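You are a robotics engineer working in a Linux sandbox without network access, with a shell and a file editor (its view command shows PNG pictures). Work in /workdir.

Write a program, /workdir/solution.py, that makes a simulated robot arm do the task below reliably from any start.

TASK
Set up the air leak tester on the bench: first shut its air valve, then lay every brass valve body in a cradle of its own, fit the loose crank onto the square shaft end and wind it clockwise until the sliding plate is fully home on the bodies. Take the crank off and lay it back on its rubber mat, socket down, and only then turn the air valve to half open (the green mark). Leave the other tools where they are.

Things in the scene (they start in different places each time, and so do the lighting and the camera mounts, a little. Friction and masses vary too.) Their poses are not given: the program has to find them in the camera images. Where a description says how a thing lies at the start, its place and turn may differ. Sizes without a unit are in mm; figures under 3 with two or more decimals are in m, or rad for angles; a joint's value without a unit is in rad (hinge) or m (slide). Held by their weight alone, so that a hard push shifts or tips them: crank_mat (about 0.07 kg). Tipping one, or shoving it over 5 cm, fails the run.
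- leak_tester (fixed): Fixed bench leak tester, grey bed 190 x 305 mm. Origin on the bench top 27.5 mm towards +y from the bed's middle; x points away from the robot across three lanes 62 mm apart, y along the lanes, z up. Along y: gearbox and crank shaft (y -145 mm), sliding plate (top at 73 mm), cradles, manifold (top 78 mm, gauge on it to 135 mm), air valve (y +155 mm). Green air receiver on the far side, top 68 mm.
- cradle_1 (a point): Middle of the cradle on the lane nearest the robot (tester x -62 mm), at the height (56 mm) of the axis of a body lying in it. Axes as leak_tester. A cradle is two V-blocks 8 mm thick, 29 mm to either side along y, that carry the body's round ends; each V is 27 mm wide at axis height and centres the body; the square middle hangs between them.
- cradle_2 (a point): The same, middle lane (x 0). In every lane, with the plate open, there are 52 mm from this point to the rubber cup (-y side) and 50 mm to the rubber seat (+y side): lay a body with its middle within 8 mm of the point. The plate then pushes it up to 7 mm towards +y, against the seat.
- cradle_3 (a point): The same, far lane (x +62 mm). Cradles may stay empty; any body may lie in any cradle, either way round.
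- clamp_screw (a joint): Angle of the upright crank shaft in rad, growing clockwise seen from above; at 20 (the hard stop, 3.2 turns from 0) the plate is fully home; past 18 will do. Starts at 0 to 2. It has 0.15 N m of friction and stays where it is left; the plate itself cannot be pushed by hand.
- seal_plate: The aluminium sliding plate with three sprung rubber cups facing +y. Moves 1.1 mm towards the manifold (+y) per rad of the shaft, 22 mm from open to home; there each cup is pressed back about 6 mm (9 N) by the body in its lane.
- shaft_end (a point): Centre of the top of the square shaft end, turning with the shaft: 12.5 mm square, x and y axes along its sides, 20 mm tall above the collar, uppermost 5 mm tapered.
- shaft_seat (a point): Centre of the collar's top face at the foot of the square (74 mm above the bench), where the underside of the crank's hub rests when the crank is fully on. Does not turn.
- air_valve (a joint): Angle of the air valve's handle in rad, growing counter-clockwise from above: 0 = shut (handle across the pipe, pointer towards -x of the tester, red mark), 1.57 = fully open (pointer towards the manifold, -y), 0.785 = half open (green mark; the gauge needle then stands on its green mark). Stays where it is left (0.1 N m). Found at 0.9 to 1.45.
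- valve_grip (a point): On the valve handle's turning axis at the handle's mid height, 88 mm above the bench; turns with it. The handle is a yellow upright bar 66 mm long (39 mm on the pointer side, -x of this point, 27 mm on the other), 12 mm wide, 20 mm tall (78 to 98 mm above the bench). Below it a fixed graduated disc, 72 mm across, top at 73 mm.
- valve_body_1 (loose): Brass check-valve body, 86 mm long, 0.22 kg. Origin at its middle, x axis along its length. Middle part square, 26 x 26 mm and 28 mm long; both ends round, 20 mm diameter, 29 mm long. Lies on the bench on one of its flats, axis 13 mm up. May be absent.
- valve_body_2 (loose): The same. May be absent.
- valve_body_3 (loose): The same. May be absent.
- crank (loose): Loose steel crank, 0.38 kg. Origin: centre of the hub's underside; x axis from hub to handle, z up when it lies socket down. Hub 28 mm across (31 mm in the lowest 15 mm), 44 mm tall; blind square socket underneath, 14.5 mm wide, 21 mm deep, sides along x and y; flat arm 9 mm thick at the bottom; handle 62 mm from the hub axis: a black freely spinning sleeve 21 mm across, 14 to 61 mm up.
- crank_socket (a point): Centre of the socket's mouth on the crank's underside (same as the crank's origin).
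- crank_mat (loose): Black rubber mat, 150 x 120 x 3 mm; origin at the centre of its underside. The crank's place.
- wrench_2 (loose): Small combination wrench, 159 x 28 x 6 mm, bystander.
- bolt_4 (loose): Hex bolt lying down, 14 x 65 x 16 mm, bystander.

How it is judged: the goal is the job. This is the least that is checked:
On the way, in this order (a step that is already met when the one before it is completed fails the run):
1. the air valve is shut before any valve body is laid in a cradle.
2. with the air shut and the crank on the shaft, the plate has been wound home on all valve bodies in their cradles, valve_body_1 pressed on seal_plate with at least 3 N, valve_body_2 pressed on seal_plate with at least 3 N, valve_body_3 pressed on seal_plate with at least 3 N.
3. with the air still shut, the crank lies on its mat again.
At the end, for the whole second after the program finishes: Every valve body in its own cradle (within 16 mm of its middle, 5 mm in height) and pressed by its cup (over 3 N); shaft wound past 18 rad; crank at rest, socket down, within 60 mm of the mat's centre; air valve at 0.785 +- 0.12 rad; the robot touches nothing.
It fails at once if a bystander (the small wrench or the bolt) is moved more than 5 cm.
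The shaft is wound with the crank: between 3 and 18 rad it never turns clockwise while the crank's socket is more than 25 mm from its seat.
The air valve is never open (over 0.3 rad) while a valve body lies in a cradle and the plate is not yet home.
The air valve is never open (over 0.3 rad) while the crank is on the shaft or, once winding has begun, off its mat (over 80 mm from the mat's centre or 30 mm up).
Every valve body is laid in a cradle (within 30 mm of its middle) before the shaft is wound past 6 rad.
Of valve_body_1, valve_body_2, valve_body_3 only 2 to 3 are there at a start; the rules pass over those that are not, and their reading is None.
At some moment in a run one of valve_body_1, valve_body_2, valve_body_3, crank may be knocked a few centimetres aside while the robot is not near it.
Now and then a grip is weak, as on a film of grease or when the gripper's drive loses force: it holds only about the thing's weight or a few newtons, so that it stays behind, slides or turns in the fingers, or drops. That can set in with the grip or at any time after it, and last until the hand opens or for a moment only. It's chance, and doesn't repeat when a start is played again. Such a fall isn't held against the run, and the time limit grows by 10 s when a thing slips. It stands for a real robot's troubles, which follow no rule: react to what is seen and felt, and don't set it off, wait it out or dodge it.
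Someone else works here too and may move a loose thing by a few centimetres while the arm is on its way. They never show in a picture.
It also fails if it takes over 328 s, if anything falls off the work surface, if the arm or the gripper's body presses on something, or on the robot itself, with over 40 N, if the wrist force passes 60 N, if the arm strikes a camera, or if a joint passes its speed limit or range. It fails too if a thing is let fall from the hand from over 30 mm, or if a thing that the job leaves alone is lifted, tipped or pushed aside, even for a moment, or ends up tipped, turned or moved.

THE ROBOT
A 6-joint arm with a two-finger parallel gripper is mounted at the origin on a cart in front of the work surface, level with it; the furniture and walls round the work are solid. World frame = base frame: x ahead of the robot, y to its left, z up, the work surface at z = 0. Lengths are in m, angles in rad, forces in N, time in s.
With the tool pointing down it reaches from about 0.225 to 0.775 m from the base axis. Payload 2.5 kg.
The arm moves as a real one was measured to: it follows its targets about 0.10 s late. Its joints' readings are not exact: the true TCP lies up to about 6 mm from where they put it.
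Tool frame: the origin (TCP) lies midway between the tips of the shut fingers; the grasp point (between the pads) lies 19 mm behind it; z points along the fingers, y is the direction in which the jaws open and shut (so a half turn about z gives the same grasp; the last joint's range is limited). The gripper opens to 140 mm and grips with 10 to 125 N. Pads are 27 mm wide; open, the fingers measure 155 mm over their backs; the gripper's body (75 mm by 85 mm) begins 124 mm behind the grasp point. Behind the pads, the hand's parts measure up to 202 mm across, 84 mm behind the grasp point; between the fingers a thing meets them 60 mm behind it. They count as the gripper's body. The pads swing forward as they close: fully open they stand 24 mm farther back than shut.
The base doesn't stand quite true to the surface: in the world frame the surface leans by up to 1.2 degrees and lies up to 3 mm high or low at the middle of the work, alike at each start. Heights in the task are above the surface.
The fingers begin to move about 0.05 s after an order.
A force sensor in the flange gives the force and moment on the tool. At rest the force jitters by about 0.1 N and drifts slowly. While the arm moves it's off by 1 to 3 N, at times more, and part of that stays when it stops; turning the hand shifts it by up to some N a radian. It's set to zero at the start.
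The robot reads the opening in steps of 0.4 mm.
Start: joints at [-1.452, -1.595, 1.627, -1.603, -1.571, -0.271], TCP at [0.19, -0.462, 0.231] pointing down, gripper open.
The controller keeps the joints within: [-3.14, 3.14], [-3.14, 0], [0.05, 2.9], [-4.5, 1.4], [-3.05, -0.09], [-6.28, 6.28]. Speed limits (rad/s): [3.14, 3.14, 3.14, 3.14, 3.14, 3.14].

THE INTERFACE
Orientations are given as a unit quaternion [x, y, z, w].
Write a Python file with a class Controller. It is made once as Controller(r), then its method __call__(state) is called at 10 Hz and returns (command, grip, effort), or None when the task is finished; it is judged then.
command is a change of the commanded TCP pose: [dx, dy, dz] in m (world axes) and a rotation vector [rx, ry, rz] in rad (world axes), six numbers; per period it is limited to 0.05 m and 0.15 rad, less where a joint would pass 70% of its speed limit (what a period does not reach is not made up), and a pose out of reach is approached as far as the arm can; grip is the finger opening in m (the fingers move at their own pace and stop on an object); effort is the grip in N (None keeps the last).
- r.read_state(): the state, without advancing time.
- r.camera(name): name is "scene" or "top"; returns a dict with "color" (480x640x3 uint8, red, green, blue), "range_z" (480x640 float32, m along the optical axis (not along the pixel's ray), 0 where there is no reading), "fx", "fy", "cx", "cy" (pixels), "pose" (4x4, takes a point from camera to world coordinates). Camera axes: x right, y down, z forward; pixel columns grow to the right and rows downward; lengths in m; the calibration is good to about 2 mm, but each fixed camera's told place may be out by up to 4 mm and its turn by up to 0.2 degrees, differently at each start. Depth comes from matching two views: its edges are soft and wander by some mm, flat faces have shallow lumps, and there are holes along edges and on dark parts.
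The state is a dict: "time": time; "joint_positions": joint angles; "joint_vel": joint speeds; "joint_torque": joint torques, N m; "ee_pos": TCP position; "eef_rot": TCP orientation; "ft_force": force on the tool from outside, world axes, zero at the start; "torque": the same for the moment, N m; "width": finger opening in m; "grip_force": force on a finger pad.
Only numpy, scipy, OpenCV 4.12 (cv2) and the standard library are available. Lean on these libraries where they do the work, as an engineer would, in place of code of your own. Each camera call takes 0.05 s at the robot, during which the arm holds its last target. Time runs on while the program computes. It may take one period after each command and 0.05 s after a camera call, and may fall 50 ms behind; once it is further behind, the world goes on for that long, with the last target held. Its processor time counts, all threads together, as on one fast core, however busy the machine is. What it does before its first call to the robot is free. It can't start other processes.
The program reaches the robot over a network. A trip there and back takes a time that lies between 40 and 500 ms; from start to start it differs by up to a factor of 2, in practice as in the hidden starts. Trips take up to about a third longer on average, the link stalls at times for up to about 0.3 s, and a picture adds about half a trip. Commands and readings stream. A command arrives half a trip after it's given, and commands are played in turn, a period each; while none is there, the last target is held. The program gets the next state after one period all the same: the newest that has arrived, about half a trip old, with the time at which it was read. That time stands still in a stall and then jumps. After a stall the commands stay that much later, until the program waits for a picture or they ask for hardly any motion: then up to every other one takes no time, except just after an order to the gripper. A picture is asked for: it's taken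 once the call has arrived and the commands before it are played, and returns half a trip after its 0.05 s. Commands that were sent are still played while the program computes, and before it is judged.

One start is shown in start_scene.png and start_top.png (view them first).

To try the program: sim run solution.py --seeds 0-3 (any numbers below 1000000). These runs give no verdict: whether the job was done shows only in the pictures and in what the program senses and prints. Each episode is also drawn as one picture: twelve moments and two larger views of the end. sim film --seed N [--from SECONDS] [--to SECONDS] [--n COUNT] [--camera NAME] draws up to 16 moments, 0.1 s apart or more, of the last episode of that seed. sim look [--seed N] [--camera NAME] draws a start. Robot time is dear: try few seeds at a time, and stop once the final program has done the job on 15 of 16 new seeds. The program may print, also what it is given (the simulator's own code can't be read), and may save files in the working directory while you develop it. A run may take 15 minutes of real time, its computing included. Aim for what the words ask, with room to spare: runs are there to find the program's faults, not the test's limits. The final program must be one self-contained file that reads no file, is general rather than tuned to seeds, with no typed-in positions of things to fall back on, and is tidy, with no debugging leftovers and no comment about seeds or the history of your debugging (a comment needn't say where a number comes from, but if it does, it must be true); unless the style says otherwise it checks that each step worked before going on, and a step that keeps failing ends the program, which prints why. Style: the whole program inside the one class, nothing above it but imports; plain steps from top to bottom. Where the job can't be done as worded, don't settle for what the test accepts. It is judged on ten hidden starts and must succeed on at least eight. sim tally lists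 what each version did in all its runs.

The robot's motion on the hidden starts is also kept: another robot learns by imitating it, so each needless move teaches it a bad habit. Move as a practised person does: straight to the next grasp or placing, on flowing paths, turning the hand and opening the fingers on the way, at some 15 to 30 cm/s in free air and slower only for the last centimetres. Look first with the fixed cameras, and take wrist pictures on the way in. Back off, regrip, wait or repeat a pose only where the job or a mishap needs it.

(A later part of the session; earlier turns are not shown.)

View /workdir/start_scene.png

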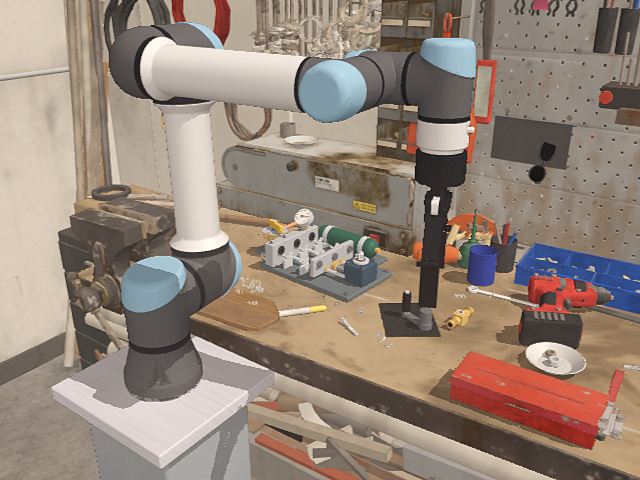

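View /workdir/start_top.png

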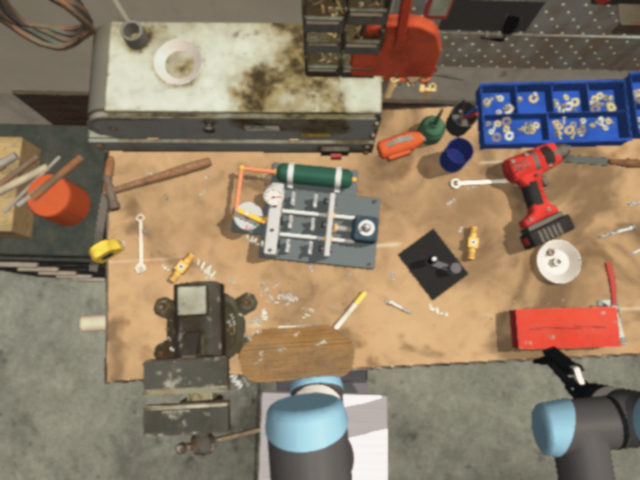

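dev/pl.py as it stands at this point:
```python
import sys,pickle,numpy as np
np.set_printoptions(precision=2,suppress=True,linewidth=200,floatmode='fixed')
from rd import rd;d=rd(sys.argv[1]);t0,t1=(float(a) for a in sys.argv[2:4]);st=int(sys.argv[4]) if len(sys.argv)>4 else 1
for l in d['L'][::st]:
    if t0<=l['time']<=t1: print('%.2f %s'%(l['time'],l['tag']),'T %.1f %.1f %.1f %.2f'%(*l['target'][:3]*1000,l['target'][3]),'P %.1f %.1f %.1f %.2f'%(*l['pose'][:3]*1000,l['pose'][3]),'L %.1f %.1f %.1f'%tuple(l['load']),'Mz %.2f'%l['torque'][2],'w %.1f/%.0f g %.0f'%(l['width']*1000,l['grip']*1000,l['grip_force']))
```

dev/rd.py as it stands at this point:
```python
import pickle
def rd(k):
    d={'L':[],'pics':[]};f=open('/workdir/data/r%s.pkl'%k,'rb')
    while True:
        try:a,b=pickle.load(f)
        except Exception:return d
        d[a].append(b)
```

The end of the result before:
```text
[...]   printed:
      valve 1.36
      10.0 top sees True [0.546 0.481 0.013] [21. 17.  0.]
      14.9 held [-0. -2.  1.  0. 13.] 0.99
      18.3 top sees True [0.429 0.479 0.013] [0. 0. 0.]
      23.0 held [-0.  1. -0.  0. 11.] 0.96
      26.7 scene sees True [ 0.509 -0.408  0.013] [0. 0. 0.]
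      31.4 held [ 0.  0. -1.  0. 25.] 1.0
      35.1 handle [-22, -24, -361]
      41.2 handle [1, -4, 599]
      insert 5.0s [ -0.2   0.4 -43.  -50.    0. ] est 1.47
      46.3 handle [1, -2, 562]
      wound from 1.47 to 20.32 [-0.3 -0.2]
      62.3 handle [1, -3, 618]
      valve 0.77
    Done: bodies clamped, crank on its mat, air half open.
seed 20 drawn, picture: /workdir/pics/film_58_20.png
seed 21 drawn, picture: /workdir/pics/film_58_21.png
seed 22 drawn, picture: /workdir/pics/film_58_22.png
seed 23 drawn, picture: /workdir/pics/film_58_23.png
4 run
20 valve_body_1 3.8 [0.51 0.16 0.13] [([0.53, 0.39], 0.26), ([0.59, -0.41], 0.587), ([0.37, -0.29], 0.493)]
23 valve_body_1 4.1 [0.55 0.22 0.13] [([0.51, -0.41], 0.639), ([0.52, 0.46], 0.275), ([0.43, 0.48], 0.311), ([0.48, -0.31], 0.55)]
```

```bash
cd /workdir; cat dev/sp.py; python3 dev/sp.py 21 7,8,9; python3 dev/pl.py 21 32 45 2 | cut -c1-200
```

View /workdir/pics/film_58_21.png

```text
import sys,pickle,numpy as np,cv2
from rd import rd;d=rd(sys.argv[1]);P=[p for p in d['pics'] if p[0]!='b']
if len(sys.argv)>2: P=[P[int(i)] for i in sys.argv[2].split(',')]
A=[]
for i,p in enumerate(P):
    a=p[2]['color'].copy();cv2.putText(a,'%d %s %.1f'%(i,p[0],p[3]['time']),(5,20),0,.7,(255,0,0),2);A.append(a)
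while len(A)%3:A.append(A[0]*0)
cv2.imwrite('/workdir/pics/p.png',np.vstack([np.hstack(A[i:i+3]) for i in range(0,len(A),3)])[...,::-1])
32.02 carry_crank/travel/move T 526.8 -219.2 138.6 -0.87 P 501.4 -263.3 131.6 -1.01 L -0.0 0.2 -0.4 Mz -0.01 w 25.3/0 g 40
32.23 carry_crank/travel/move T 532.6 -209.2 139.7 -0.83 P 518.4 -233.5 136.7 -0.91 L 0.1 0.3 -2.3 Mz 0.02 w 25.3/0 g 40
32.44 fit_crank/carry_crank/settle T 534.1 -206.7 140.0 -0.82 P 528.0 -216.6 138.6 -0.86 L 0.0 0.3 -1.5 Mz 0.03 w 25.3/0 g 40
32.63 fit_crank/carry_crank/settle T 534.1 -206.7 140.0 -0.82 P 532.9 -208.2 139.5 -0.83 L -0.0 0.2 -1.8 Mz 0.01 w 25.3/0 g 40
33.14 push_home/push_home/move T 534.1 -206.7 130.4 -0.82 P 533.9 -206.5 139.6 -0.82 L -0.1 -0.1 -0.3 Mz 0.01 w 25.3/0 g 40
33.34 push_home/push_home/move T 534.1 -206.7 119.5 -0.82 P 533.9 -206.6 138.1 -0.82 L -0.1 -0.1 0.8 Mz 0.03 w 25.3/0 g 40
33.52 push_home/lower/settle T 534.1 -206.7 117.5 -0.82 P 533.9 -206.5 127.9 -0.82 L -0.1 -0.1 0.5 Mz 0.01 w 25.3/0 g 40
33.74 push_home/lower/settle T 534.1 -206.7 117.5 -0.82 P 533.8 -206.5 118.2 -0.82 L -0.0 -0.2 -1.0 Mz 0.01 w 25.3/0 g 40
33.94 push_home/push_home/lower T 534.1 -206.7 115.5 -0.82 P 533.8 -206.5 117.1 -0.82 L 0.0 0.0 0.1 Mz 0.01 w 25.3/0 g 40
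34.12 push_home/push_home/lower T 534.1 -206.7 114.9 -0.82 P 533.9 -206.5 116.5 -0.82 L 0.0 0.0 0.3 Mz 0.02 w 25.3/0 g 40
34.34 push_home/push_home/lower T 534.1 -206.7 113.6 -0.82 P 533.8 -206.5 115.2 -0.82 L 0.0 -0.0 0.1 Mz -0.00 w 25.3/0 g 40
34.54 push_home/push_home/lower T 534.1 -206.7 112.5 -0.82 P 533.9 -206.5 114.0 -0.82 L 0.0 -0.0 0.4 Mz 0.02 w 25.3/0 g 40
34.74 push_home/push_home/lower T 534.1 -206.7 112.5 -0.82 P 533.9 -206.5 113.1 -0.82 L -0.0 -0.0 0.5 Mz 0.01 w 25.3/0 g 40
34.92 push_home/push_home/centre_on_tip T 535.7 -206.6 113.0 -0.82 P 533.8 -206.5 112.2 -0.82 L 0.0 0.0 0.2 Mz 0.02 w 25.3/0 g 40
35.14 push_home/push_home/centre_on_tip T 535.7 -206.6 113.0 -0.82 P 533.8 -206.5 112.4 -0.82 L -0.1 0.0 0.2 Mz 0.01 w 25.3/0 g 40
35.34 push_home/push_home/centre_on_tip T 537.2 -206.5 113.0 -0.82 P 535.4 -206.4 112.7 -0.82 L 0.1 0.0 -0.1 Mz 0.01 w 25.3/0 g 40
35.54 push_home/push_home/centre_on_tip T 537.7 -206.4 113.0 -0.82 P 535.9 -206.4 112.6 -0.82 L 0.0 0.0 0.0 Mz 0.02 w 25.3/0 g 40
35.74 push_home/push_home/centre_on_tip T 538.8 -206.4 113.0 -0.82 P 537.0 -206.3 112.6 -0.82 L 0.1 0.0 0.2 Mz 0.04 w 25.3/0 g 40
35.94 push_home/push_home/centre_on_tip T 538.8 -207.1 113.0 -0.82 P 537.7 -206.4 112.6 -0.82 L -1.1 -0.8 0.7 Mz 0.02 w 25.3/0 g 40
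36.14 push_home/push_home/centre_on_tip T 539.5 -207.3 113.0 -0.82 P 538.4 -206.6 112.7 -0.82 L -2.8 -2.0 1.5 Mz 0.03 w 25.3/0 g 40
36.35 push_home/push_home/centre_on_tip T 539.7 -207.9 113.0 -0.82 P 538.6 -207.2 112.7 -0.82 L -1.8 -1.2 1.0 Mz 0.02 w 25.3/0 g 40
36.54 push_home/push_home/centre_on_tip T 540.1 -208.3 113.0 -0.82 P 539.0 -207.5 112.7 -0.82 L -2.6 -0.9 1.6 Mz 0.03 w 25.3/0 g 40
36.74 push_home/push_home/centre_on_tip T 535.4 -207.5 113.0 -0.82 P 539.3 -207.9 112.6 -0.82 L -3.6 0.3 2.2 Mz 0.03 w 25.3/0 g 40
36.93 push_home/push_home/twist_down T 535.4 -207.5 111.0 -0.82 P 539.3 -207.9 112.6 -0.82 L -3.3 0.2 2.2 Mz 0.02 w 25.3/0 g 40
37.14 push_home/push_home/twist_down T 535.4 -207.5 111.1 -0.82 P 535.5 -207.4 112.7 -0.82 L -0.2 0.0 0.4 Mz -0.01 w 25.3/0 g 40
37.34 push_home/push_home/twist_down T 535.4 -207.5 109.2 -0.82 P 535.1 -207.4 110.8 -0.82 L 0.0 -0.0 -0.3 Mz 0.01 w 25.3/0 g 40
37.54 push_home/push_home/twist_down T 535.4 -207.5 108.8 -0.82 P 535.2 -207.4 110.4 -0.82 L -0.4 0.2 2.8 Mz 0.01 w 25.3/0 g 40
37.74 push_home/push_home/twist_down T 535.4 -207.5 109.2 -0.92 P 535.6 -207.7 109.8 -0.82 L -2.0 1.0 12.9 Mz -0.00 w 25.3/0 g 41
37.95 push_home/push_home/twist_down T 535.4 -207.5 109.3 -1.02 P 535.7 -207.8 109.9 -0.85 L -0.5 -0.0 10.3 Mz 0.02 w 25.3/0 g 40
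38.14 push_home/push_home/twist_down T 535.4 -207.5 109.3 -1.12 P 535.7 -207.9 109.9 -0.94 L -0.4 -0.8 10.3 Mz -0.02 w 25.3/0 g 41
38.33 push_home/push_home/twist_down T 535.4 -207.5 109.3 -1.12 P 535.7 -207.9 109.9 -1.03 L -0.1 -1.1 9.6 Mz 0.01 w 25.3/0 g 40
38.53 push_home/push_home/twist_down T 535.4 -207.5 109.2 -1.02 P 535.7 -207.9 109.8 -1.14 L -0.2 -1.0 9.2 Mz 0.00 w 25.3/0 g 40
38.74 push_home/push_home/twist_down T 535.4 -207.5 109.2 -0.92 P 535.7 -207.7 109.8 -1.10 L -0.1 0.3 9.1 Mz -0.02 w 25.3/0 g 40
38.93 push_home/push_home/twist_down T 535.4 -207.5 109.2 -0.82 P 535.7 -207.7 109.8 -1.01 L -0.2 0.5 9.8 Mz -0.03 w 25.3/0 g 40
39.13 push_home/push_home/twist_down T 535.4 -207.5 109.3 -0.72 P 535.8 -207.7 109.9 -0.91 L -0.0 0.6 11.2 Mz -0.01 w 25.3/0 g 41
39.34 push_home/push_home/twist_down T 535.4 -207.5 109.3 -0.62 P 535.8 -207.7 109.9 -0.80 L 0.0 0.6 10.7 Mz -0.00 w 25.3/0 g 41
39.54 push_home/push_home/twist_down T 535.4 -207.5 109.3 -0.52 P 535.8 -207.7 109.9 -0.70 L 0.2 0.5 10.6 Mz -0.00 w 25.3/0 g 41
39.74 push_home/push_home/twist_down T 535.4 -207.5 109.4 -0.47 P 535.8 -207.7 110.0 -0.60 L 0.3 0.4 10.9 Mz -0.00 w 25.3/0 g 40
39.95 push_home/push_home/twist_down T 535.4 -207.5 109.4 -0.47 P 535.8 -207.7 110.0 -0.50 L 0.4 0.4 10.1 Mz 0.00 w 25.3/0 g 40
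40.14 push_home/push_home/move T 535.4 -207.5 109.9 -0.41 P 535.8 -207.7 110.0 -0.47 L 0.5 0.4 9.9 Mz 0.01 w 25.3/0 g 40
40.34 push_home/push_home/move T 535.4 -207.5 111.0 -0.29 P 535.8 -207.7 110.0 -0.46 L 0.6 0.3 8.8 Mz -0.01 w 25.3/0 g 40
40.54 push_home/push_home/move T 535.4 -207.5 112.0 -0.16 P 535.5 -207.6 110.3 -0.38 L 0.4 -0.1 2.7 Mz -0.00 w 25.3/0 g 40
40.73 push_home/push_home/move T 535.4 -207.5 112.7 -0.08 P 535.2 -207.4 110.8 -0.27 L -0.0 -0.1 0.4 Mz 0.01 w 25.3/0 g 40
40.93 push_home/push_home/move T 535.4 -207.5 113.0 -0.04 P 535.1 -207.4 111.7 -0.15 L 0.1 -0.1 -0.2 Mz 0.03 w 25.3/0 g 40
41.15 push_home/push_home/centre_on_tip T 536.5 -206.2 113.0 -0.04 P 535.2 -207.4 112.4 -0.07 L 0.0 -0.2 -0.1 Mz 0.02 w 25.3/0 g 40
41.34 push_home/push_home/centre_on_tip T 537.0 -205.5 113.0 -0.04 P 535.6 -206.8 112.6 -0.04 L 0.0 -0.2 -0.2 Mz 0.00 w 25.3/0 g 40
41.53 push_home/push_home/centre_on_tip T 537.6 -204.8 113.0 -0.04 P 536.3 -206.0 112.6 -0.04 L 0.1 -0.2 -0.4 Mz 0.02 w 25.3/0 g 40
41.74 push_home/push_home/centre_on_tip T 538.3 -203.9 113.0 -0.04 P 537.0 -205.2 112.6 -0.04 L 0.1 -0.2 -0.0 Mz 0.02 w 25.3/0 g 40
41.94 push_home/push_home/centre_on_tip T 538.8 -203.3 113.0 -0.04 P 537.5 -204.5 112.6 -0.04 L -0.0 -0.4 0.0 Mz 0.03 w 25.3/0 g 40
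42.14 push_home/push_home/centre_on_tip T 539.5 -203.7 113.0 -0.04 P 538.2 -204.0 112.8 -0.04 L -0.5 -2.7 0.7 Mz 0.04 w 25.3/0 g 40
42.34 push_home/push_home/centre_on_tip T 538.9 -203.7 113.0 -0.04 P 538.6 -204.0 112.8 -0.04 L -1.6 -2.2 2.0 Mz 0.04 w 25.3/0 g 40
42.54 push_home/push_home/centre_on_tip T 535.8 -206.5 113.0 -0.04 P 539.1 -203.9 112.8 -0.04 L -3.4 -2.6 2.2 Mz 0.02 w 25.3/0 g 40
42.74 push_home/push_home/twist_down T 535.8 -206.5 111.1 -0.04 P 537.4 -204.9 112.7 -0.04 L 0.1 0.0 0.0 Mz 0.03 w 25.3/0 g 40
42.93 push_home/push_home/twist_down T 535.8 -206.5 110.4 -0.04 P 535.7 -206.4 112.0 -0.04 L 0.1 -0.2 0.4 Mz -0.00 w 25.3/0 g 40
43.14 push_home/push_home/twist_down T 535.8 -206.5 109.1 -0.04 P 535.6 -206.4 110.7 -0.04 L 0.1 -0.2 -0.2 Mz 0.01 w 25.3/0 g 40
43.34 push_home/push_home/twist_down T 535.8 -206.5 108.2 -0.04 P 535.7 -206.4 109.8 -0.04 L -0.5 0.0 3.4 Mz 0.01 w 25.3/0 g 40
43.54 push_home/push_home/twist_down T 535.8 -206.5 107.1 -0.04 P 535.6 -206.6 108.7 -0.04 L -0.5 -1.8 0.5 Mz 0.02 w 25.3/0 g 40
43.74 push_home/push_home/twist_down T 535.8 -206.5 106.0 -0.04 P 535.6 -206.7 107.6 -0.04 L -0.6 -2.0 0.5 Mz 0.03 w 25.3/0 g 40
43.93 fit_crank/push_home/push_home T 535.6 -206.7 102.9 -0.04 P 535.5 -206.7 106.7 -0.04 L -0.7 -2.1 0.5 Mz 0.02 w 25.3/0 g 40
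44.14 fit_crank/push_home/push_home T 535.5 -206.8 97.9 -0.04 P 535.5 -206.7 105.4 -0.04 L -0.6 -1.9 0.7 Mz 0.04 w 25.3/0 g 40
44.35 fit_crank/push_home/push_home T 535.4 -206.8 97.0 -0.04 P 535.4 -206.8 101.4 -0.04 L -0.3 -1.3 1.1 Mz 0.04 w 25.3/0 g 40
44.54 free_hand/travel/move T 535.4 -206.9 101.9 -0.04 P 535.3 -206.8 97.4 -0.04 L 0.0 -1.1 1.2 Mz 0.04 w 25.3/0 g 40
```

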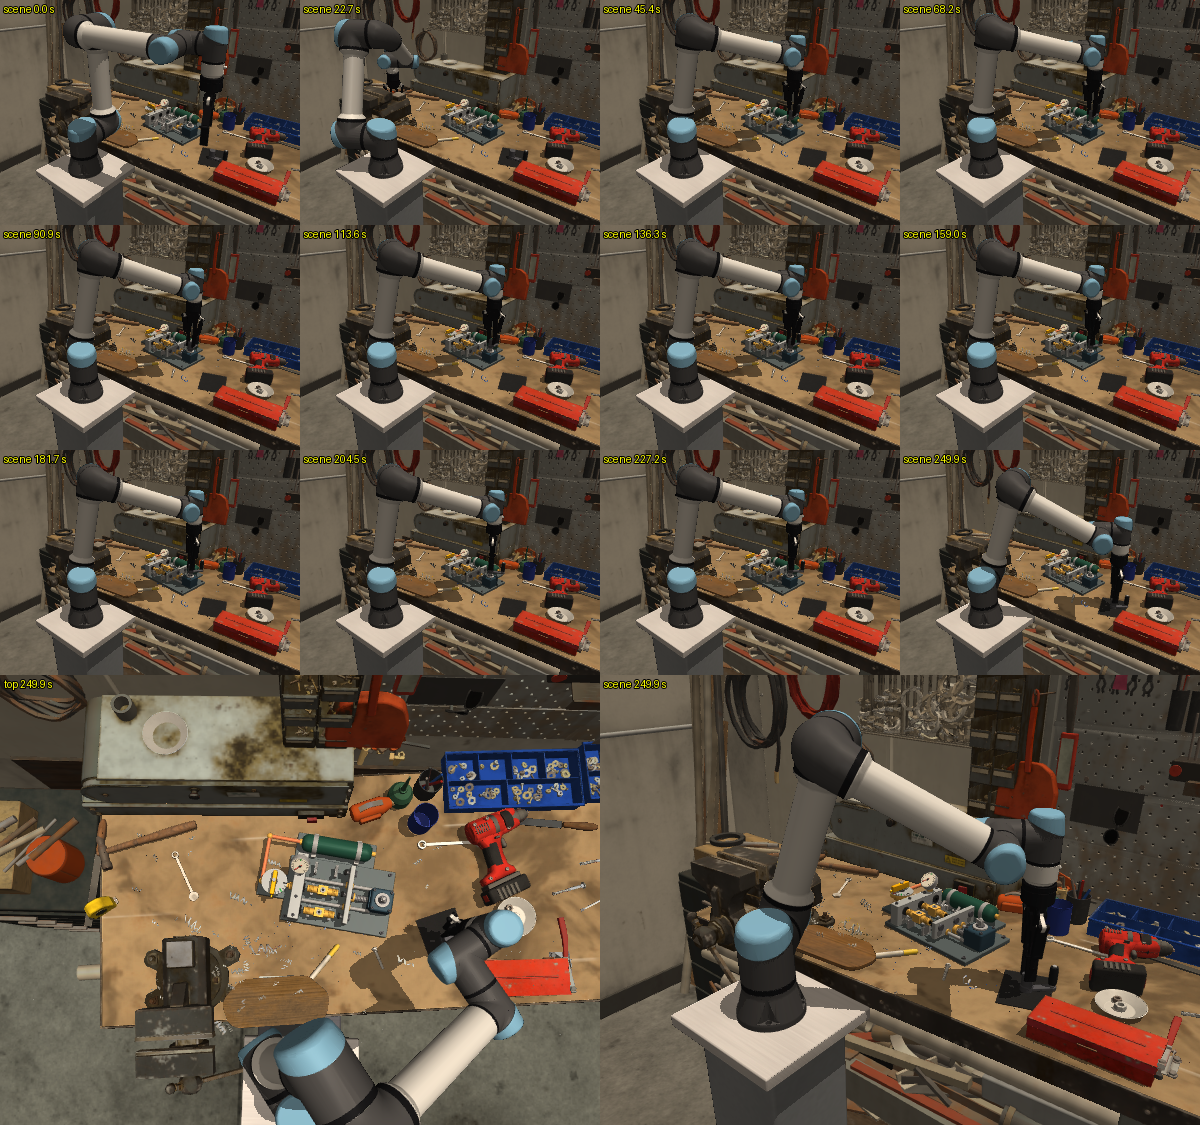

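```bash
cd /workdir/dev; python3 - <<'EOF'
from rd import rd
import cv2,numpy as np
d=rd('21');P=[p for p in d['pics'] if p[0]!='b']
A=[]
for i,p in enumerate(P[:16]): print(i,p[0],p[1],round(p[3]['time'],1))
for i in (7,8,9,10):
    a=P[i][2]['color'][170:400,310:540]; A.append(cv2.resize(a,None,fx=3,fy=3,interpolation=cv2.INTER_CUBIC))
cv2.imwrite('/workdir/pics/p.png',np.vstack([np.hstack(A[:2]),np.hstack(A[2:])])[...,::-1])
EOF
cd ..; python3 dev/pl.py 21 246 250 1 | cut -c1-200;  python3 dev/pl.py 21 44.5 50 2 | cut -c1-200
```

View /workdir/pics/p.png

```text
0  top 0.0
1  scene 0.0
2 pick_body/travel/move top 10.1
3 lay_body/settle scene 15.1
4 pick_body/travel/move top 18.6
5 search_body/travel/move top 20.1
6 lay_body/settle scene 25.9
7 pick_crank/travel/move scene 29.0
8 fit_crank/carry_crank/settle scene 32.7
9 fit_crank/push_home/push_home scene 44.5
10 free_hand/move scene 49.8
11 search_crank/travel/move top 51.2
12 pick_crank/travel/move scene 52.7
13 fit_crank/carry_crank/settle scene 56.4
14 fit_crank/push_home/push_home scene 67.3
15 free_hand/move scene 72.7
246.07 fit_crank/carry_crank/settle T 534.1 -206.7 140.0 -0.82 P 532.9 -208.5 139.5 -0.81 L 0.1 0.3 -0.0 Mz -0.01 w 24.2/0 g 45
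246.20 free_hand/travel/move T 532.9 -208.9 143.5 -0.82 P 533.8 -206.6 139.6 -0.82 L 0.0 0.0 0.0 Mz -0.01 w 24.2/0 g 45
246.57 free_hand/travel/move T 529.3 -215.9 150.4 -0.82 P 533.9 -206.5 139.6 -0.82 L -0.0 -0.1 0.0 Mz 0.02 w 24.2/0 g 45
246.68 free_hand/travel/move T 521.9 -230.5 154.0 -0.82 P 533.8 -206.6 139.7 -0.82 L 0.1 -0.0 -0.4 Mz 0.00 w 24.2/0 g 45
246.78 free_hand/travel/move T 511.3 -251.1 154.3 -0.82 P 533.1 -207.8 141.6 -0.82 L 0.2 0.2 -1.4 Mz 0.01 w 24.2/0 g 45
246.88 free_hand/travel/move T 499.3 -274.5 150.8 -0.82 P 530.6 -212.7 146.8 -0.82 L 0.4 0.6 -0.1 Mz -0.00 w 24.2/0 g 45
246.97 free_hand/travel/move T 488.3 -295.9 139.6 -0.82 P 526.3 -221.6 151.2 -0.82 L 0.2 0.2 -1.0 Mz -0.00 w 24.2/0 g 45
247.08 free_hand/travel/move T 478.0 -316.0 125.5 -0.82 P 516.2 -241.6 153.7 -0.82 L 0.1 0.3 -0.3 Mz -0.02 w 24.2/0 g 45
247.18 free_hand/travel/move T 467.7 -336.1 111.3 -0.82 P 505.1 -263.6 151.9 -0.82 L -0.2 -0.1 -0.0 Mz -0.01 w 24.2/0 g 45
247.28 free_hand/travel/move T 458.1 -354.8 98.0 -0.82 P 493.8 -285.8 144.3 -0.82 L -0.2 -0.3 0.5 Mz -0.02 w 24.2/0 g 45
247.38 free_hand/travel/move T 450.9 -369.0 87.9 -0.82 P 483.1 -306.5 131.7 -0.82 L -0.1 -0.1 0.0 Mz -0.02 w 24.2/0 g 45
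247.48 free_hand/travel/move T 445.5 -379.5 79.8 -0.82 P 472.7 -326.5 117.7 -0.82 L -0.1 -0.3 0.3 Mz -0.01 w 24.2/0 g 45
247.58 free_hand/travel/move T 441.8 -386.7 72.9 -0.82 P 462.7 -345.7 104.0 -0.82 L -0.2 -0.6 -0.8 Mz -0.01 w 24.2/0 g 45
247.68 free_hand/travel/move T 439.4 -391.4 66.8 -0.82 P 454.9 -360.6 93.3 -0.82 L -0.1 -0.5 -1.3 Mz -0.01 w 24.2/0 g 45
247.78 free_hand/travel/move T 437.8 -394.4 61.8 -0.82 P 448.0 -374.1 83.4 -0.82 L -0.2 -0.6 -1.2 Mz -0.00 w 24.2/0 g 45
247.88 free_hand/travel/move T 437.0 -396.0 59.0 -0.82 P 443.4 -382.9 75.8 -0.82 L -0.2 -0.5 -0.7 Mz -0.01 w 24.2/0 g 45
247.98 free_hand/lower/settle T 437.0 -396.0 59.0 -0.82 P 440.4 -388.8 69.4 -0.82 L -0.1 -0.3 0.5 Mz -0.02 w 24.2/0 g 45
248.07 free_hand/lower/settle T 437.0 -396.0 59.0 -0.82 P 438.5 -392.4 64.3 -0.82 L -0.1 -0.2 0.6 Mz -0.00 w 24.2/0 g 45
248.17 free_hand/lower/settle T 437.0 -396.0 59.0 -0.82 P 437.3 -394.6 60.5 -0.82 L -0.0 -0.2 -0.3 Mz -0.01 w 24.2/0 g 45
248.28 free_hand/lower T 437.0 -396.0 52.7 -0.82 P 436.8 -395.6 58.7 -0.82 L 0.0 0.0 0.0 Mz 0.01 w 24.2/0 g 45
248.38 free_hand/lower T 437.0 -396.0 52.6 -0.82 P 436.8 -395.7 58.6 -0.82 L 0.0 0.0 0.3 Mz -0.01 w 24.2/0 g 45
248.48 free_hand/lower T 437.0 -396.0 52.6 -0.82 P 436.8 -395.8 58.6 -0.82 L -0.1 0.1 0.7 Mz 0.00 w 24.2/0 g 45
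248.58 free_hand/lower T 437.0 -396.0 49.6 -0.82 P 436.9 -395.9 55.6 -0.82 L 0.1 -0.0 0.6 Mz -0.02 w 24.2/0 g 45
248.68 free_hand/lower T 437.0 -396.0 46.6 -0.82 P 436.7 -395.6 52.6 -0.82 L -0.0 0.2 0.2 Mz -0.01 w 24.2/0 g 45
248.78 free_hand/lower T 437.0 -396.0 46.2 -0.82 P 436.8 -395.7 52.2 -0.82 L -0.0 0.1 0.5 Mz 0.01 w 24.2/0 g 45
248.88 free_hand/lower T 437.0 -396.0 45.0 -0.82 P 436.9 -395.8 51.0 -0.82 L 0.0 0.0 0.3 Mz -0.01 w 24.2/0 g 45
248.97 free_hand/lower T 437.0 -396.0 42.4 -0.82 P 436.8 -395.8 48.4 -0.82 L -0.0 0.0 -0.2 Mz -0.00 w 24.2/0 g 45
249.08 free_hand/lower T 437.0 -396.0 40.3 -0.82 P 436.8 -395.7 46.3 -0.82 L -0.0 0.1 0.1 Mz 0.00 w 24.2/0 g 45
249.18 free_hand/lower T 437.0 -396.0 39.4 -0.82 P 436.8 -395.8 45.4 -0.82 L 0.0 0.0 0.4 Mz -0.01 w 24.2/0 g 45
249.27 free_hand/lower T 437.0 -396.0 38.0 -0.82 P 436.9 -395.8 44.0 -0.82 L -0.1 0.1 0.4 Mz 0.01 w 24.2/0 g 45
249.38 free_hand/lower T 437.0 -396.0 35.3 -0.82 P 436.8 -395.7 41.3 -0.82 L -0.0 0.1 -0.2 Mz 0.00 w 24.2/0 g 45
249.48 free_hand/lower T 437.0 -396.0 33.6 -0.82 P 436.8 -395.7 39.6 -0.82 L -0.0 0.1 0.4 Mz -0.01 w 24.2/0 g 45
249.58 free_hand/lower T 437.0 -396.0 32.5 -0.82 P 436.8 -395.7 38.5 -0.82 L -0.2 0.3 0.5 Mz 0.00 w 24.2/0 g 45
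249.67 free_hand/lower T 437.0 -396.0 37.1 -0.82 P 436.8 -395.8 37.1 -0.82 L -5.0 4.6 17.7 Mz -0.01 w 24.2/0 g 46
44.54 free_hand/travel/move T 535.4 -206.9 101.9 -0.04 P 535.3 -206.8 97.4 -0.04 L 0.0 -1.1 1.2 Mz 0.04 w 25.3/0 g 40
45.04 free_hand/travel/move T 535.0 -207.5 131.6 -0.04 P 535.2 -206.8 96.8 -0.04 L 0.5 -0.9 1.0 Mz 0.04 w 25.3/0 g 40
45.24 free_hand/travel/move T 516.8 -242.5 154.3 -0.04 P 535.1 -206.8 107.0 -0.04 L 1.5 -1.1 -2.0 Mz 0.03 w 25.3/0 g 40
45.45 free_hand/travel/move T 492.2 -289.8 143.5 -0.04 P 531.7 -213.8 141.6 -0.04 L 0.6 1.3 1.5 Mz -0.00 w 25.3/0 g 40
45.64 free_hand/travel/move T 470.6 -331.3 114.7 -0.04 P 511.5 -253.4 153.0 -0.04 L -0.1 -0.1 -0.1 Mz 0.01 w 25.3/0 g 40
45.84 free_hand/travel/move T 452.2 -366.8 89.4 -0.04 P 487.7 -299.0 136.6 -0.04 L -0.1 -0.2 -0.1 Mz 0.01 w 25.3/0 g 40
46.04 free_hand/travel/move T 442.2 -386.1 73.7 -0.04 P 466.1 -340.1 108.1 -0.04 L 0.0 -0.4 -0.3 Mz -0.02 w 25.3/0 g 40
46.23 free_hand/travel/move T 437.9 -394.3 62.0 -0.04 P 450.0 -370.4 86.1 -0.04 L -0.1 -0.4 -0.3 Mz 0.01 w 25.3/0 g 40
46.43 free_hand/lower/settle T 437.0 -396.0 59.0 -0.04 P 441.1 -387.5 71.1 -0.04 L -0.0 -0.3 0.4 Mz 0.01 w 25.3/0 g 40
46.64 free_hand/lower/settle T 437.0 -396.0 59.0 -0.04 P 437.3 -394.7 60.4 -0.04 L 0.0 -0.3 -0.3 Mz 0.01 w 25.3/0 g 40
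46.84 free_hand/lower T 437.0 -396.0 52.6 -0.04 P 436.8 -395.7 58.6 -0.04 L -0.0 0.0 0.1 Mz 0.02 w 25.3/0 g 40
47.04 free_hand/lower T 437.0 -396.0 49.6 -0.04 P 436.9 -395.9 55.6 -0.04 L 0.1 -0.1 0.3 Mz 0.02 w 25.3/0 g 40
47.24 free_hand/lower T 437.0 -396.0 46.2 -0.04 P 436.8 -395.7 52.2 -0.04 L -0.1 0.1 0.4 Mz -0.01 w 25.3/0 g 40
47.42 free_hand/lower T 437.0 -396.0 42.4 -0.04 P 436.8 -395.8 48.4 -0.04 L -0.0 0.1 0.1 Mz 0.02 w 25.3/0 g 40
47.64 free_hand/lower T 437.0 -396.0 39.3 -0.04 P 436.8 -395.8 45.3 -0.04 L -0.0 0.1 0.3 Mz 0.01 w 25.3/0 g 40
47.84 free_hand/lower T 437.0 -396.0 35.1 -0.04 P 436.8 -395.7 41.1 -0.04 L -0.0 0.0 0.1 Mz 0.00 w 25.3/0 g 40
48.04 free_hand/lower T 437.0 -396.0 32.0 -0.04 P 436.8 -395.8 38.0 -0.04 L -0.0 0.1 0.4 Mz 0.02 w 25.3/0 g 40
48.24 free_hand/lower T 437.0 -396.0 28.0 -0.04 P 436.8 -395.7 34.0 -0.04 L -0.0 0.1 0.1 Mz 0.03 w 25.3/0 g 40
48.44 free_hand/lower T 437.0 -396.0 24.7 -0.04 P 436.8 -395.8 30.7 -0.04 L -0.0 0.1 0.0 Mz 0.02 w 25.3/0 g 40
48.64 free_hand/lower T 437.0 -396.0 24.0 -0.04 P 436.8 -395.7 27.1 -0.04 L -0.0 0.1 0.4 Mz 0.00 w 25.3/0 g 40
48.83 free_hand/release T 437.0 -396.0 24.0 -0.04 P 436.8 -395.8 24.4 -0.04 L -1.8 0.8 5.4 Mz 0.02 w 25.3/39 g 40
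49.04 free_hand/move T 437.0 -396.0 27.9 -0.04 P 436.8 -396.0 24.3 -0.04 L -3.6 3.4 11.3 Mz 0.02 w 25.3/39 g 41
49.24 free_hand/move T 437.0 -396.0 54.0 -0.04 P 437.0 -396.0 24.0 -0.04 L 0.1 0.0 3.7 Mz 0.01 w 39.3/39 g 0
49.44 free_hand/move T 437.0 -396.0 78.4 -0.04 P 436.9 -395.8 31.9 -0.04 L 0.2 -0.0 2.2 Mz 0.04 w 39.3/39 g 0
49.63 free_hand/move T 437.0 -396.0 92.2 -0.04 P 437.1 -396.1 57.6 -0.04 L 0.3 0.0 3.2 Mz 0.03 w 39.3/39 g 0
49.83 search_crank/travel/move T 436.9 -400.1 94.9 -0.04 P 437.1 -396.1 80.4 -0.04 L 0.2 -0.0 2.8 Mz 0.02 w 39.3/39 g 0
```

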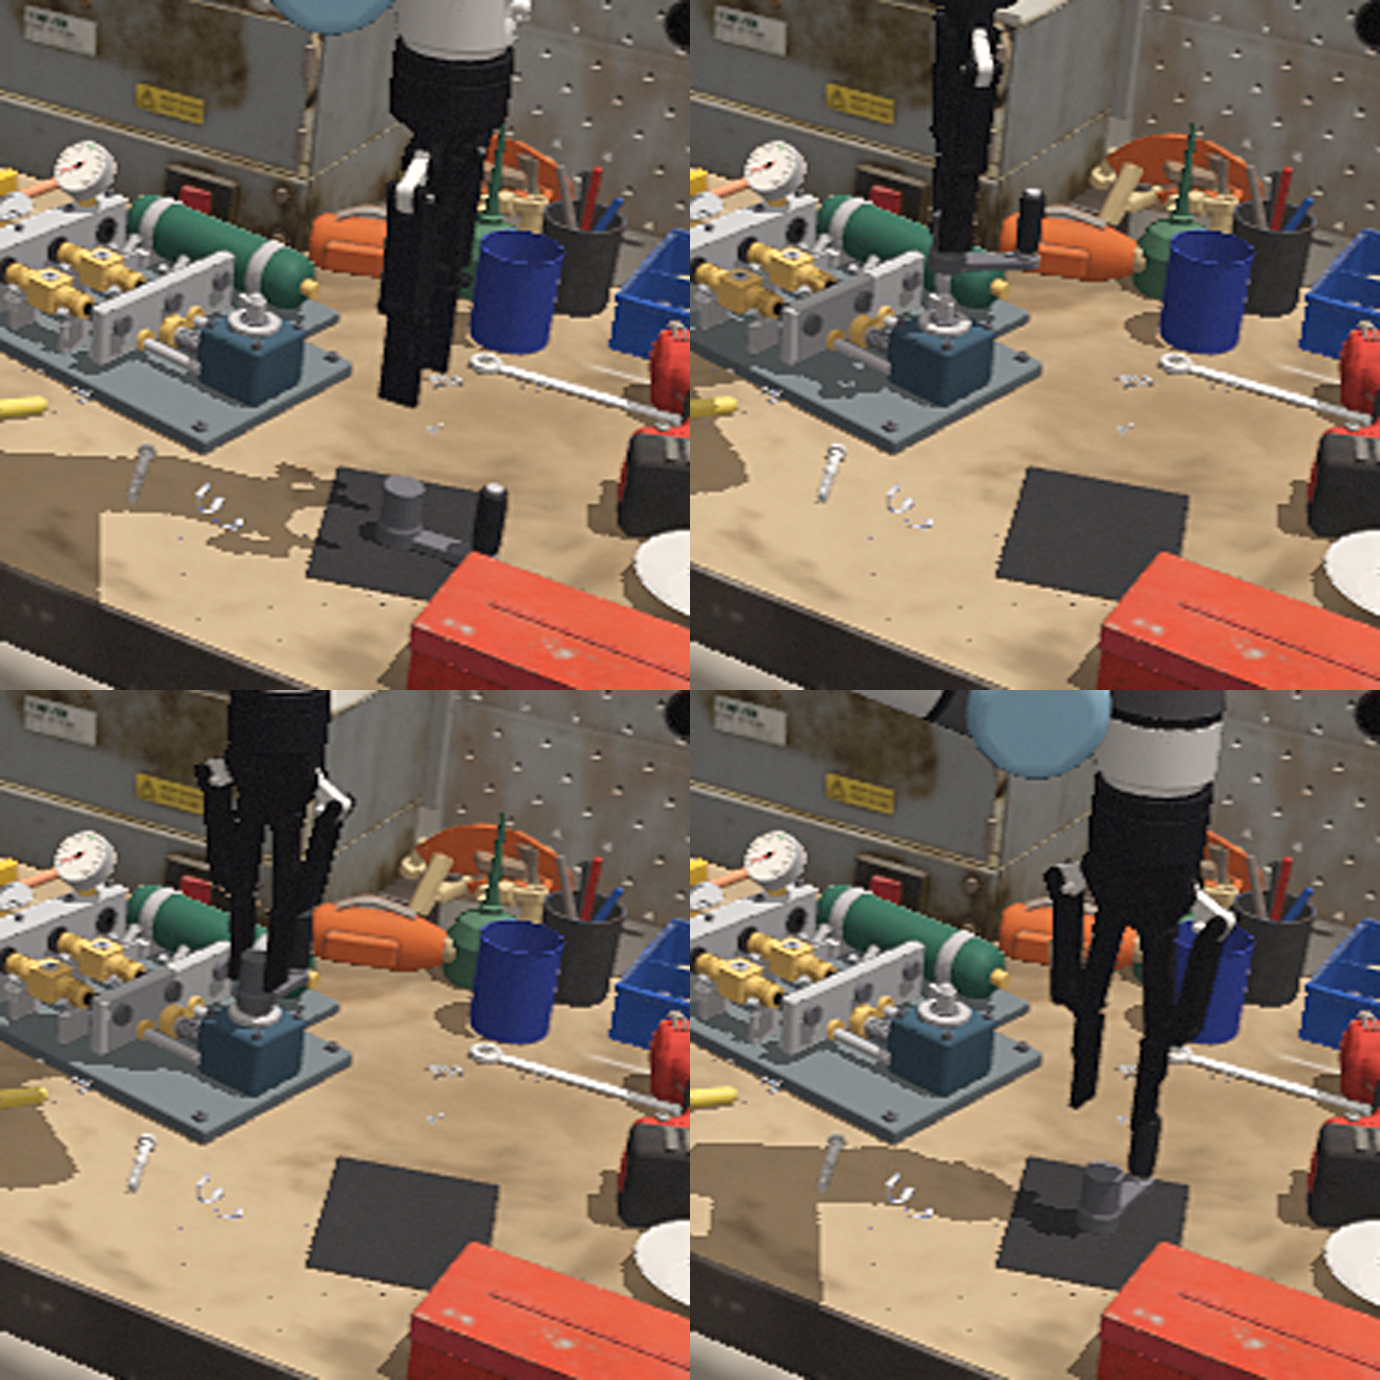

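```bash
cd /workdir; python3 dev/pl.py 22 52.5 56 2 | cut -c1-200; python3 dev/pl.py 20 46 56 3 | cut -c1-200; python3 dev/pl.py 21 242 246.3 3 | cut -c1-200; cd dev; python3 - <<'EOF'
from rd import rd
import cv2,numpy as np
d=rd('21');P=[p for p in d['pics'] if p[0]!='b']
cv2.imwrite('/workdir/pics/p.png',np.hstack([cv2.resize(P[i][2]['color'][40:300,60:360],None,fx=2,fy=2,interpolation=cv2.INTER_CUBIC) for i in (2,4,5)])[...,::-1])
EOF
```

View /workdir/pics/p.png

```text
52.63 lay_crank/carry_crank/settle T 524.0 -399.0 51.0 -1.23 P 525.1 -389.3 57.8 -1.23 L -0.0 -0.1 -4.0 Mz 0.00 w 25.3/0 g 40
52.83 lay_crank/carry_crank/settle T 524.0 -399.0 51.0 -1.23 P 523.8 -397.9 51.2 -1.23 L -0.0 -0.1 -3.8 Mz 0.00 w 25.3/0 g 40
53.03 lay_crank/carry_crank/settle T 524.0 -399.0 51.0 -1.23 P 523.7 -398.7 50.5 -1.23 L -0.0 0.2 -3.5 Mz 0.00 w 25.3/0 g 40
53.49 lay_crank/move T 524.0 -399.0 40.3 -1.23 P 523.8 -398.7 50.5 -1.23 L 0.1 -0.0 0.1 Mz 0.00 w 25.3/0 g 40
53.69 lay_crank/move T 524.0 -399.0 27.5 -1.23 P 523.9 -398.9 47.2 -1.23 L 0.1 -0.1 1.4 Mz 0.01 w 25.3/0 g 40
53.89 lay_crank/release T 524.0 -399.0 25.0 -1.23 P 523.7 -398.7 34.0 -1.23 L -0.0 0.0 -0.5 Mz -0.00 w 25.3/50 g 40
54.09 take_valve/travel/move T 524.0 -399.0 31.1 -1.23 P 523.8 -398.7 25.9 -1.23 L -0.9 0.9 5.3 Mz -0.01 w 27.6/50 g 6
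54.29 take_valve/travel/move T 524.2 -394.4 61.7 -1.22 P 523.9 -398.9 25.4 -1.23 L 0.1 -0.2 3.0 Mz -0.01 w 49.9/50 g 0
54.48 take_valve/travel/move T 526.6 -349.3 75.4 -1.13 P 523.9 -398.4 39.9 -1.23 L 0.0 -0.5 2.5 Mz -0.00 w 49.9/40 g 0
54.65 take_valve/travel/move T 529.1 -300.1 81.8 -1.03 P 524.8 -386.0 64.8 -1.21 L 0.1 -0.7 4.2 Mz -0.02 w 40.1/40 g 0
54.88 take_valve/travel/move T 531.7 -250.9 88.2 -0.93 P 527.7 -332.2 77.7 -1.10 L 0.0 -0.3 3.2 Mz -0.03 w 40.1/40 g 0
55.08 take_valve/travel/move T 534.2 -201.6 94.5 -0.84 P 530.2 -283.0 84.1 -1.00 L 0.1 -0.3 2.2 Mz -0.02 w 40.1/40 g 0
55.28 take_valve/travel/move T 536.7 -152.4 100.9 -0.74 P 532.8 -233.8 90.4 -0.90 L 0.1 -0.3 3.6 Mz -0.02 w 40.1/40 g 0
55.48 take_valve/travel/move T 539.3 -103.2 107.2 -0.64 P 535.3 -184.5 96.8 -0.80 L 0.1 -0.3 3.1 Mz -0.04 w 40.1/40 g 0
55.68 take_valve/travel/move T 541.8 -53.9 112.8 -0.54 P 537.9 -135.3 103.1 -0.70 L 0.1 -0.3 4.5 Mz -0.04 w 40.1/40 g 0
55.89 take_valve/travel/move T 544.4 -4.5 117.4 -0.44 P 540.5 -84.1 109.6 -0.60 L 0.2 -0.4 3.6 Mz -0.04 w 40.1/40 g 0
46.11 wind/wind T 501.9 -18.6 95.0 -0.06 P 480.7 -70.4 95.2 -0.12 L 3.1 -3.3 -2.0 Mz -0.04 w 19.3/0 g 19
46.41 wind/wind T 543.9 -3.5 95.0 -0.01 P 494.0 -28.6 95.1 -0.07 L -0.3 -4.2 -1.9 Mz -0.05 w 19.3/0 g 19
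46.72 wind/wind T 585.4 -19.9 95.0 0.04 P 532.7 -5.8 94.9 -0.02 L -2.7 -5.3 -2.0 Mz -0.05 w 19.3/0 g 19
47.02 wind/wind T 605.7 -59.8 95.0 0.09 P 575.6 -14.3 94.7 0.03 L -6.0 -2.6 1.3 Mz -0.07 w 19.3/0 g 19
47.32 wind/wind T 594.9 -102.9 95.0 0.14 P 602.5 -48.7 94.8 0.08 L -2.6 3.1 1.0 Mz -0.09 w 19.3/0 g 20
47.62 wind/wind T 559.0 -128.4 95.0 0.19 P 600.0 -92.7 95.1 0.13 L 3.0 2.3 0.5 Mz -0.08 w 19.3/0 g 20
47.92 wind/wind T 515.1 -123.8 95.0 0.23 P 569.3 -124.0 95.2 0.18 L 3.2 1.1 1.3 Mz -0.07 w 19.3/0 g 20
48.21 wind/wind T 487.8 -96.9 95.0 0.23 P 527.0 -127.6 95.3 0.22 L 3.4 -0.9 -0.3 Mz -0.07 w 19.3/0 g 19
48.52 wind/wind T 481.4 -78.0 95.0 0.23 P 492.8 -103.9 95.3 0.23 L 2.4 -2.5 -0.5 Mz -0.07 w 19.3/0 g 19
48.82 wind/wind T 481.2 -76.2 95.0 0.23 P 482.5 -81.7 95.2 0.23 L 1.9 -2.7 -1.0 Mz -0.07 w 19.3/0 g 19
49.12 wind/wind T 480.8 -71.5 95.0 0.23 P 481.6 -77.6 95.2 0.23 L 1.8 -2.8 -0.5 Mz -0.09 w 19.3/0 g 19
49.41 wind/wind T 480.7 -66.8 95.0 0.23 P 481.0 -73.2 95.1 0.23 L 1.2 -2.9 -0.4 Mz -0.07 w 19.3/0 g 19
49.71 wind/wind T 480.9 -62.1 95.0 0.23 P 480.8 -68.5 95.1 0.23 L 0.6 -3.0 0.1 Mz -0.08 w 19.3/0 g 19
50.01 wind/wind T 481.5 -57.4 95.0 0.23 P 480.9 -63.8 95.1 0.23 L 0.0 -3.1 0.2 Mz -0.09 w 19.3/0 g 19
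50.31 wind/wind T 489.6 -35.5 95.0 0.23 P 481.3 -59.1 95.1 0.23 L -0.5 -3.0 0.1 Mz -0.09 w 19.3/0 g 20
50.61 wind/wind T 516.3 -10.9 95.0 0.23 P 485.7 -43.5 95.0 0.23 L -5.1 -2.0 2.9 Mz -0.10 w 19.3/0 g 20
50.91 wind/wind T 529.6 -5.9 95.0 0.23 P 508.7 -15.6 94.9 0.23 L -3.8 -0.8 0.9 Mz -0.11 w 19.3/0 g 20
51.22 wind/wind T 535.0 -5.1 95.0 0.23 P 528.7 -6.7 94.9 0.23 L -2.1 -4.7 0.1 Mz -0.10 w 19.3/0 g 19
51.52 wind/wind T 539.7 -4.7 95.0 0.23 P 533.2 -5.9 94.8 0.23 L -5.0 -4.7 0.6 Mz -0.10 w 19.3/0 g 20
51.82 wind/wind/move T 539.3 -5.1 95.0 0.23 P 537.5 -5.3 94.7 0.23 L -10.1 -4.6 3.6 Mz -0.11 w 19.3/0 g 20
52.12 wind/wind/move T 523.7 -7.5 95.0 0.23 P 540.2 -5.3 94.6 0.23 L -7.5 -3.2 2.3 Mz -0.10 w 19.3/0 g 20
52.42 reach_crank/travel/move T 523.7 -7.5 100.2 0.23 P 525.8 -7.5 94.9 0.23 L 0.5 -2.6 -2.6 Mz -0.07 w 19.3/50 g 19
52.72 reach_crank/travel/move T 524.0 -8.4 153.3 0.21 P 523.6 -7.5 96.9 0.23 L -0.0 -0.3 -0.9 Mz -0.08 w 49.9/50 g 0
53.02 reach_crank/travel/move T 528.2 -21.5 161.0 -0.12 P 523.8 -7.9 136.7 0.22 L 0.0 -0.2 -0.9 Mz -0.09 w 49.9/50 g 0
53.32 reach_crank/travel/move T 532.4 -34.8 161.0 -0.45 P 527.2 -18.3 161.0 -0.04 L -0.0 -0.2 -0.1 Mz -0.06 w 49.9/50 g 0
53.62 reach_crank/travel/move T 536.7 -48.2 161.0 -0.78 P 531.4 -31.6 161.0 -0.37 L 0.0 -0.1 0.0 Mz -0.03 w 49.9/50 g 0
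53.92 reach_crank/travel/move T 541.0 -61.6 160.9 -1.12 P 535.7 -45.0 161.0 -0.70 L 0.0 -0.1 -0.2 Mz -0.02 w 49.9/50 g 0
54.22 reach_crank/travel/move T 542.8 -67.4 125.1 -1.26 P 540.0 -58.3 161.0 -1.04 L 0.1 -0.0 -1.3 Mz -0.02 w 49.9/50 g 0
54.52 reach_crank/travel/move T 542.9 -67.5 99.0 -1.26 P 542.9 -67.3 136.1 -1.25 L 0.2 -0.2 -0.5 Mz -0.01 w 49.9/50 g 0
54.81 pick_crank/settle T 542.9 -67.5 95.0 -1.26 P 542.8 -67.4 104.3 -1.26 L 0.1 -0.1 -0.1 Mz -0.01 w 49.9/50 g 0
55.12 pick_crank/close T 542.9 -67.5 95.0 -1.26 P 542.8 -67.4 95.0 -1.26 L 0.1 -0.0 0.2 Mz 0.00 w 49.9/0 g 0
55.41 pick_crank T 543.1 -67.4 95.7 -1.26 P 543.2 -67.5 95.3 -1.26 L 1.6 0.5 2.4 Mz 0.02 w 25.3/0 g 41
55.72 pick_crank T 543.2 -67.3 104.9 -1.26 P 543.1 -67.2 96.0 -1.26 L 2.9 0.7 -4.6 Mz 0.01 w 25.3/0 g 40
242.09 pick_crank/travel/move T 436.7 -413.4 119.9 -0.04 P 435.6 -471.9 105.5 -0.04 L 0.3 0.1 3.5 Mz 0.03 w 49.9/50 g 0
242.39 pick_crank/travel/move T 437.0 -396.6 124.0 -0.04 P 436.6 -420.4 118.3 -0.04 L 0.2 0.2 3.6 Mz 0.04 w 49.9/50 g 0
242.98 reach_crank/travel/move T 437.0 -396.6 90.2 -0.04 P 437.0 -396.6 124.0 -0.04 L 0.2 0.0 4.4 Mz 0.01 w 49.9/50 g 0
243.28 reach_crank/travel/move T 437.0 -396.6 42.1 -0.04 P 437.2 -396.9 101.1 -0.04 L 0.2 0.1 4.6 Mz 0.01 w 49.9/50 g 0
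243.59 reach_crank/travel/move T 437.0 -396.6 24.0 -0.04 P 436.9 -396.5 48.7 -0.04 L 0.2 0.1 3.6 Mz 0.01 w 49.9/50 g 0
243.89 pick_crank/close T 437.0 -396.6 24.0 -0.04 P 436.9 -396.6 26.0 -0.04 L 0.3 0.1 3.8 Mz 0.01 w 49.9/0 g 0
244.19 carry_crank/travel/move T 437.2 -396.2 28.9 -0.04 P 437.0 -396.5 24.3 -0.04 L -1.2 2.9 9.5 Mz 0.03 w 25.7/0 g 40
244.49 carry_crank/travel/move T 449.7 -371.7 66.3 -0.14 P 437.0 -396.2 26.4 -0.04 L 0.2 -0.5 2.4 Mz 0.02 w 27.2/0 g 9
244.79 carry_crank/travel/move T 475.4 -321.4 102.0 -0.35 P 445.6 -379.5 59.2 -0.11 L 0.0 -0.2 0.6 Mz 0.04 w 24.2/0 g 45
245.09 carry_crank/travel/move T 501.7 -270.0 133.3 -0.56 P 470.6 -330.6 95.0 -0.31 L 0.1 0.2 0.5 Mz 0.04 w 24.2/0 g 45
245.39 carry_crank/travel/move T 523.6 -227.2 138.2 -0.74 P 496.7 -279.9 128.3 -0.52 L 0.0 0.2 1.2 Mz 0.00 w 24.2/0 g 45
245.69 carry_crank/travel/move T 532.8 -209.2 139.8 -0.81 P 520.3 -233.2 137.3 -0.71 L 0.2 0.5 0.4 Mz 0.03 w 24.2/0 g 45
245.99 fit_crank/carry_crank/settle T 534.1 -206.7 140.0 -0.82 P 531.3 -211.5 139.2 -0.80 L 0.1 0.4 0.5 Mz 0.01 w 24.2/0 g 45
```

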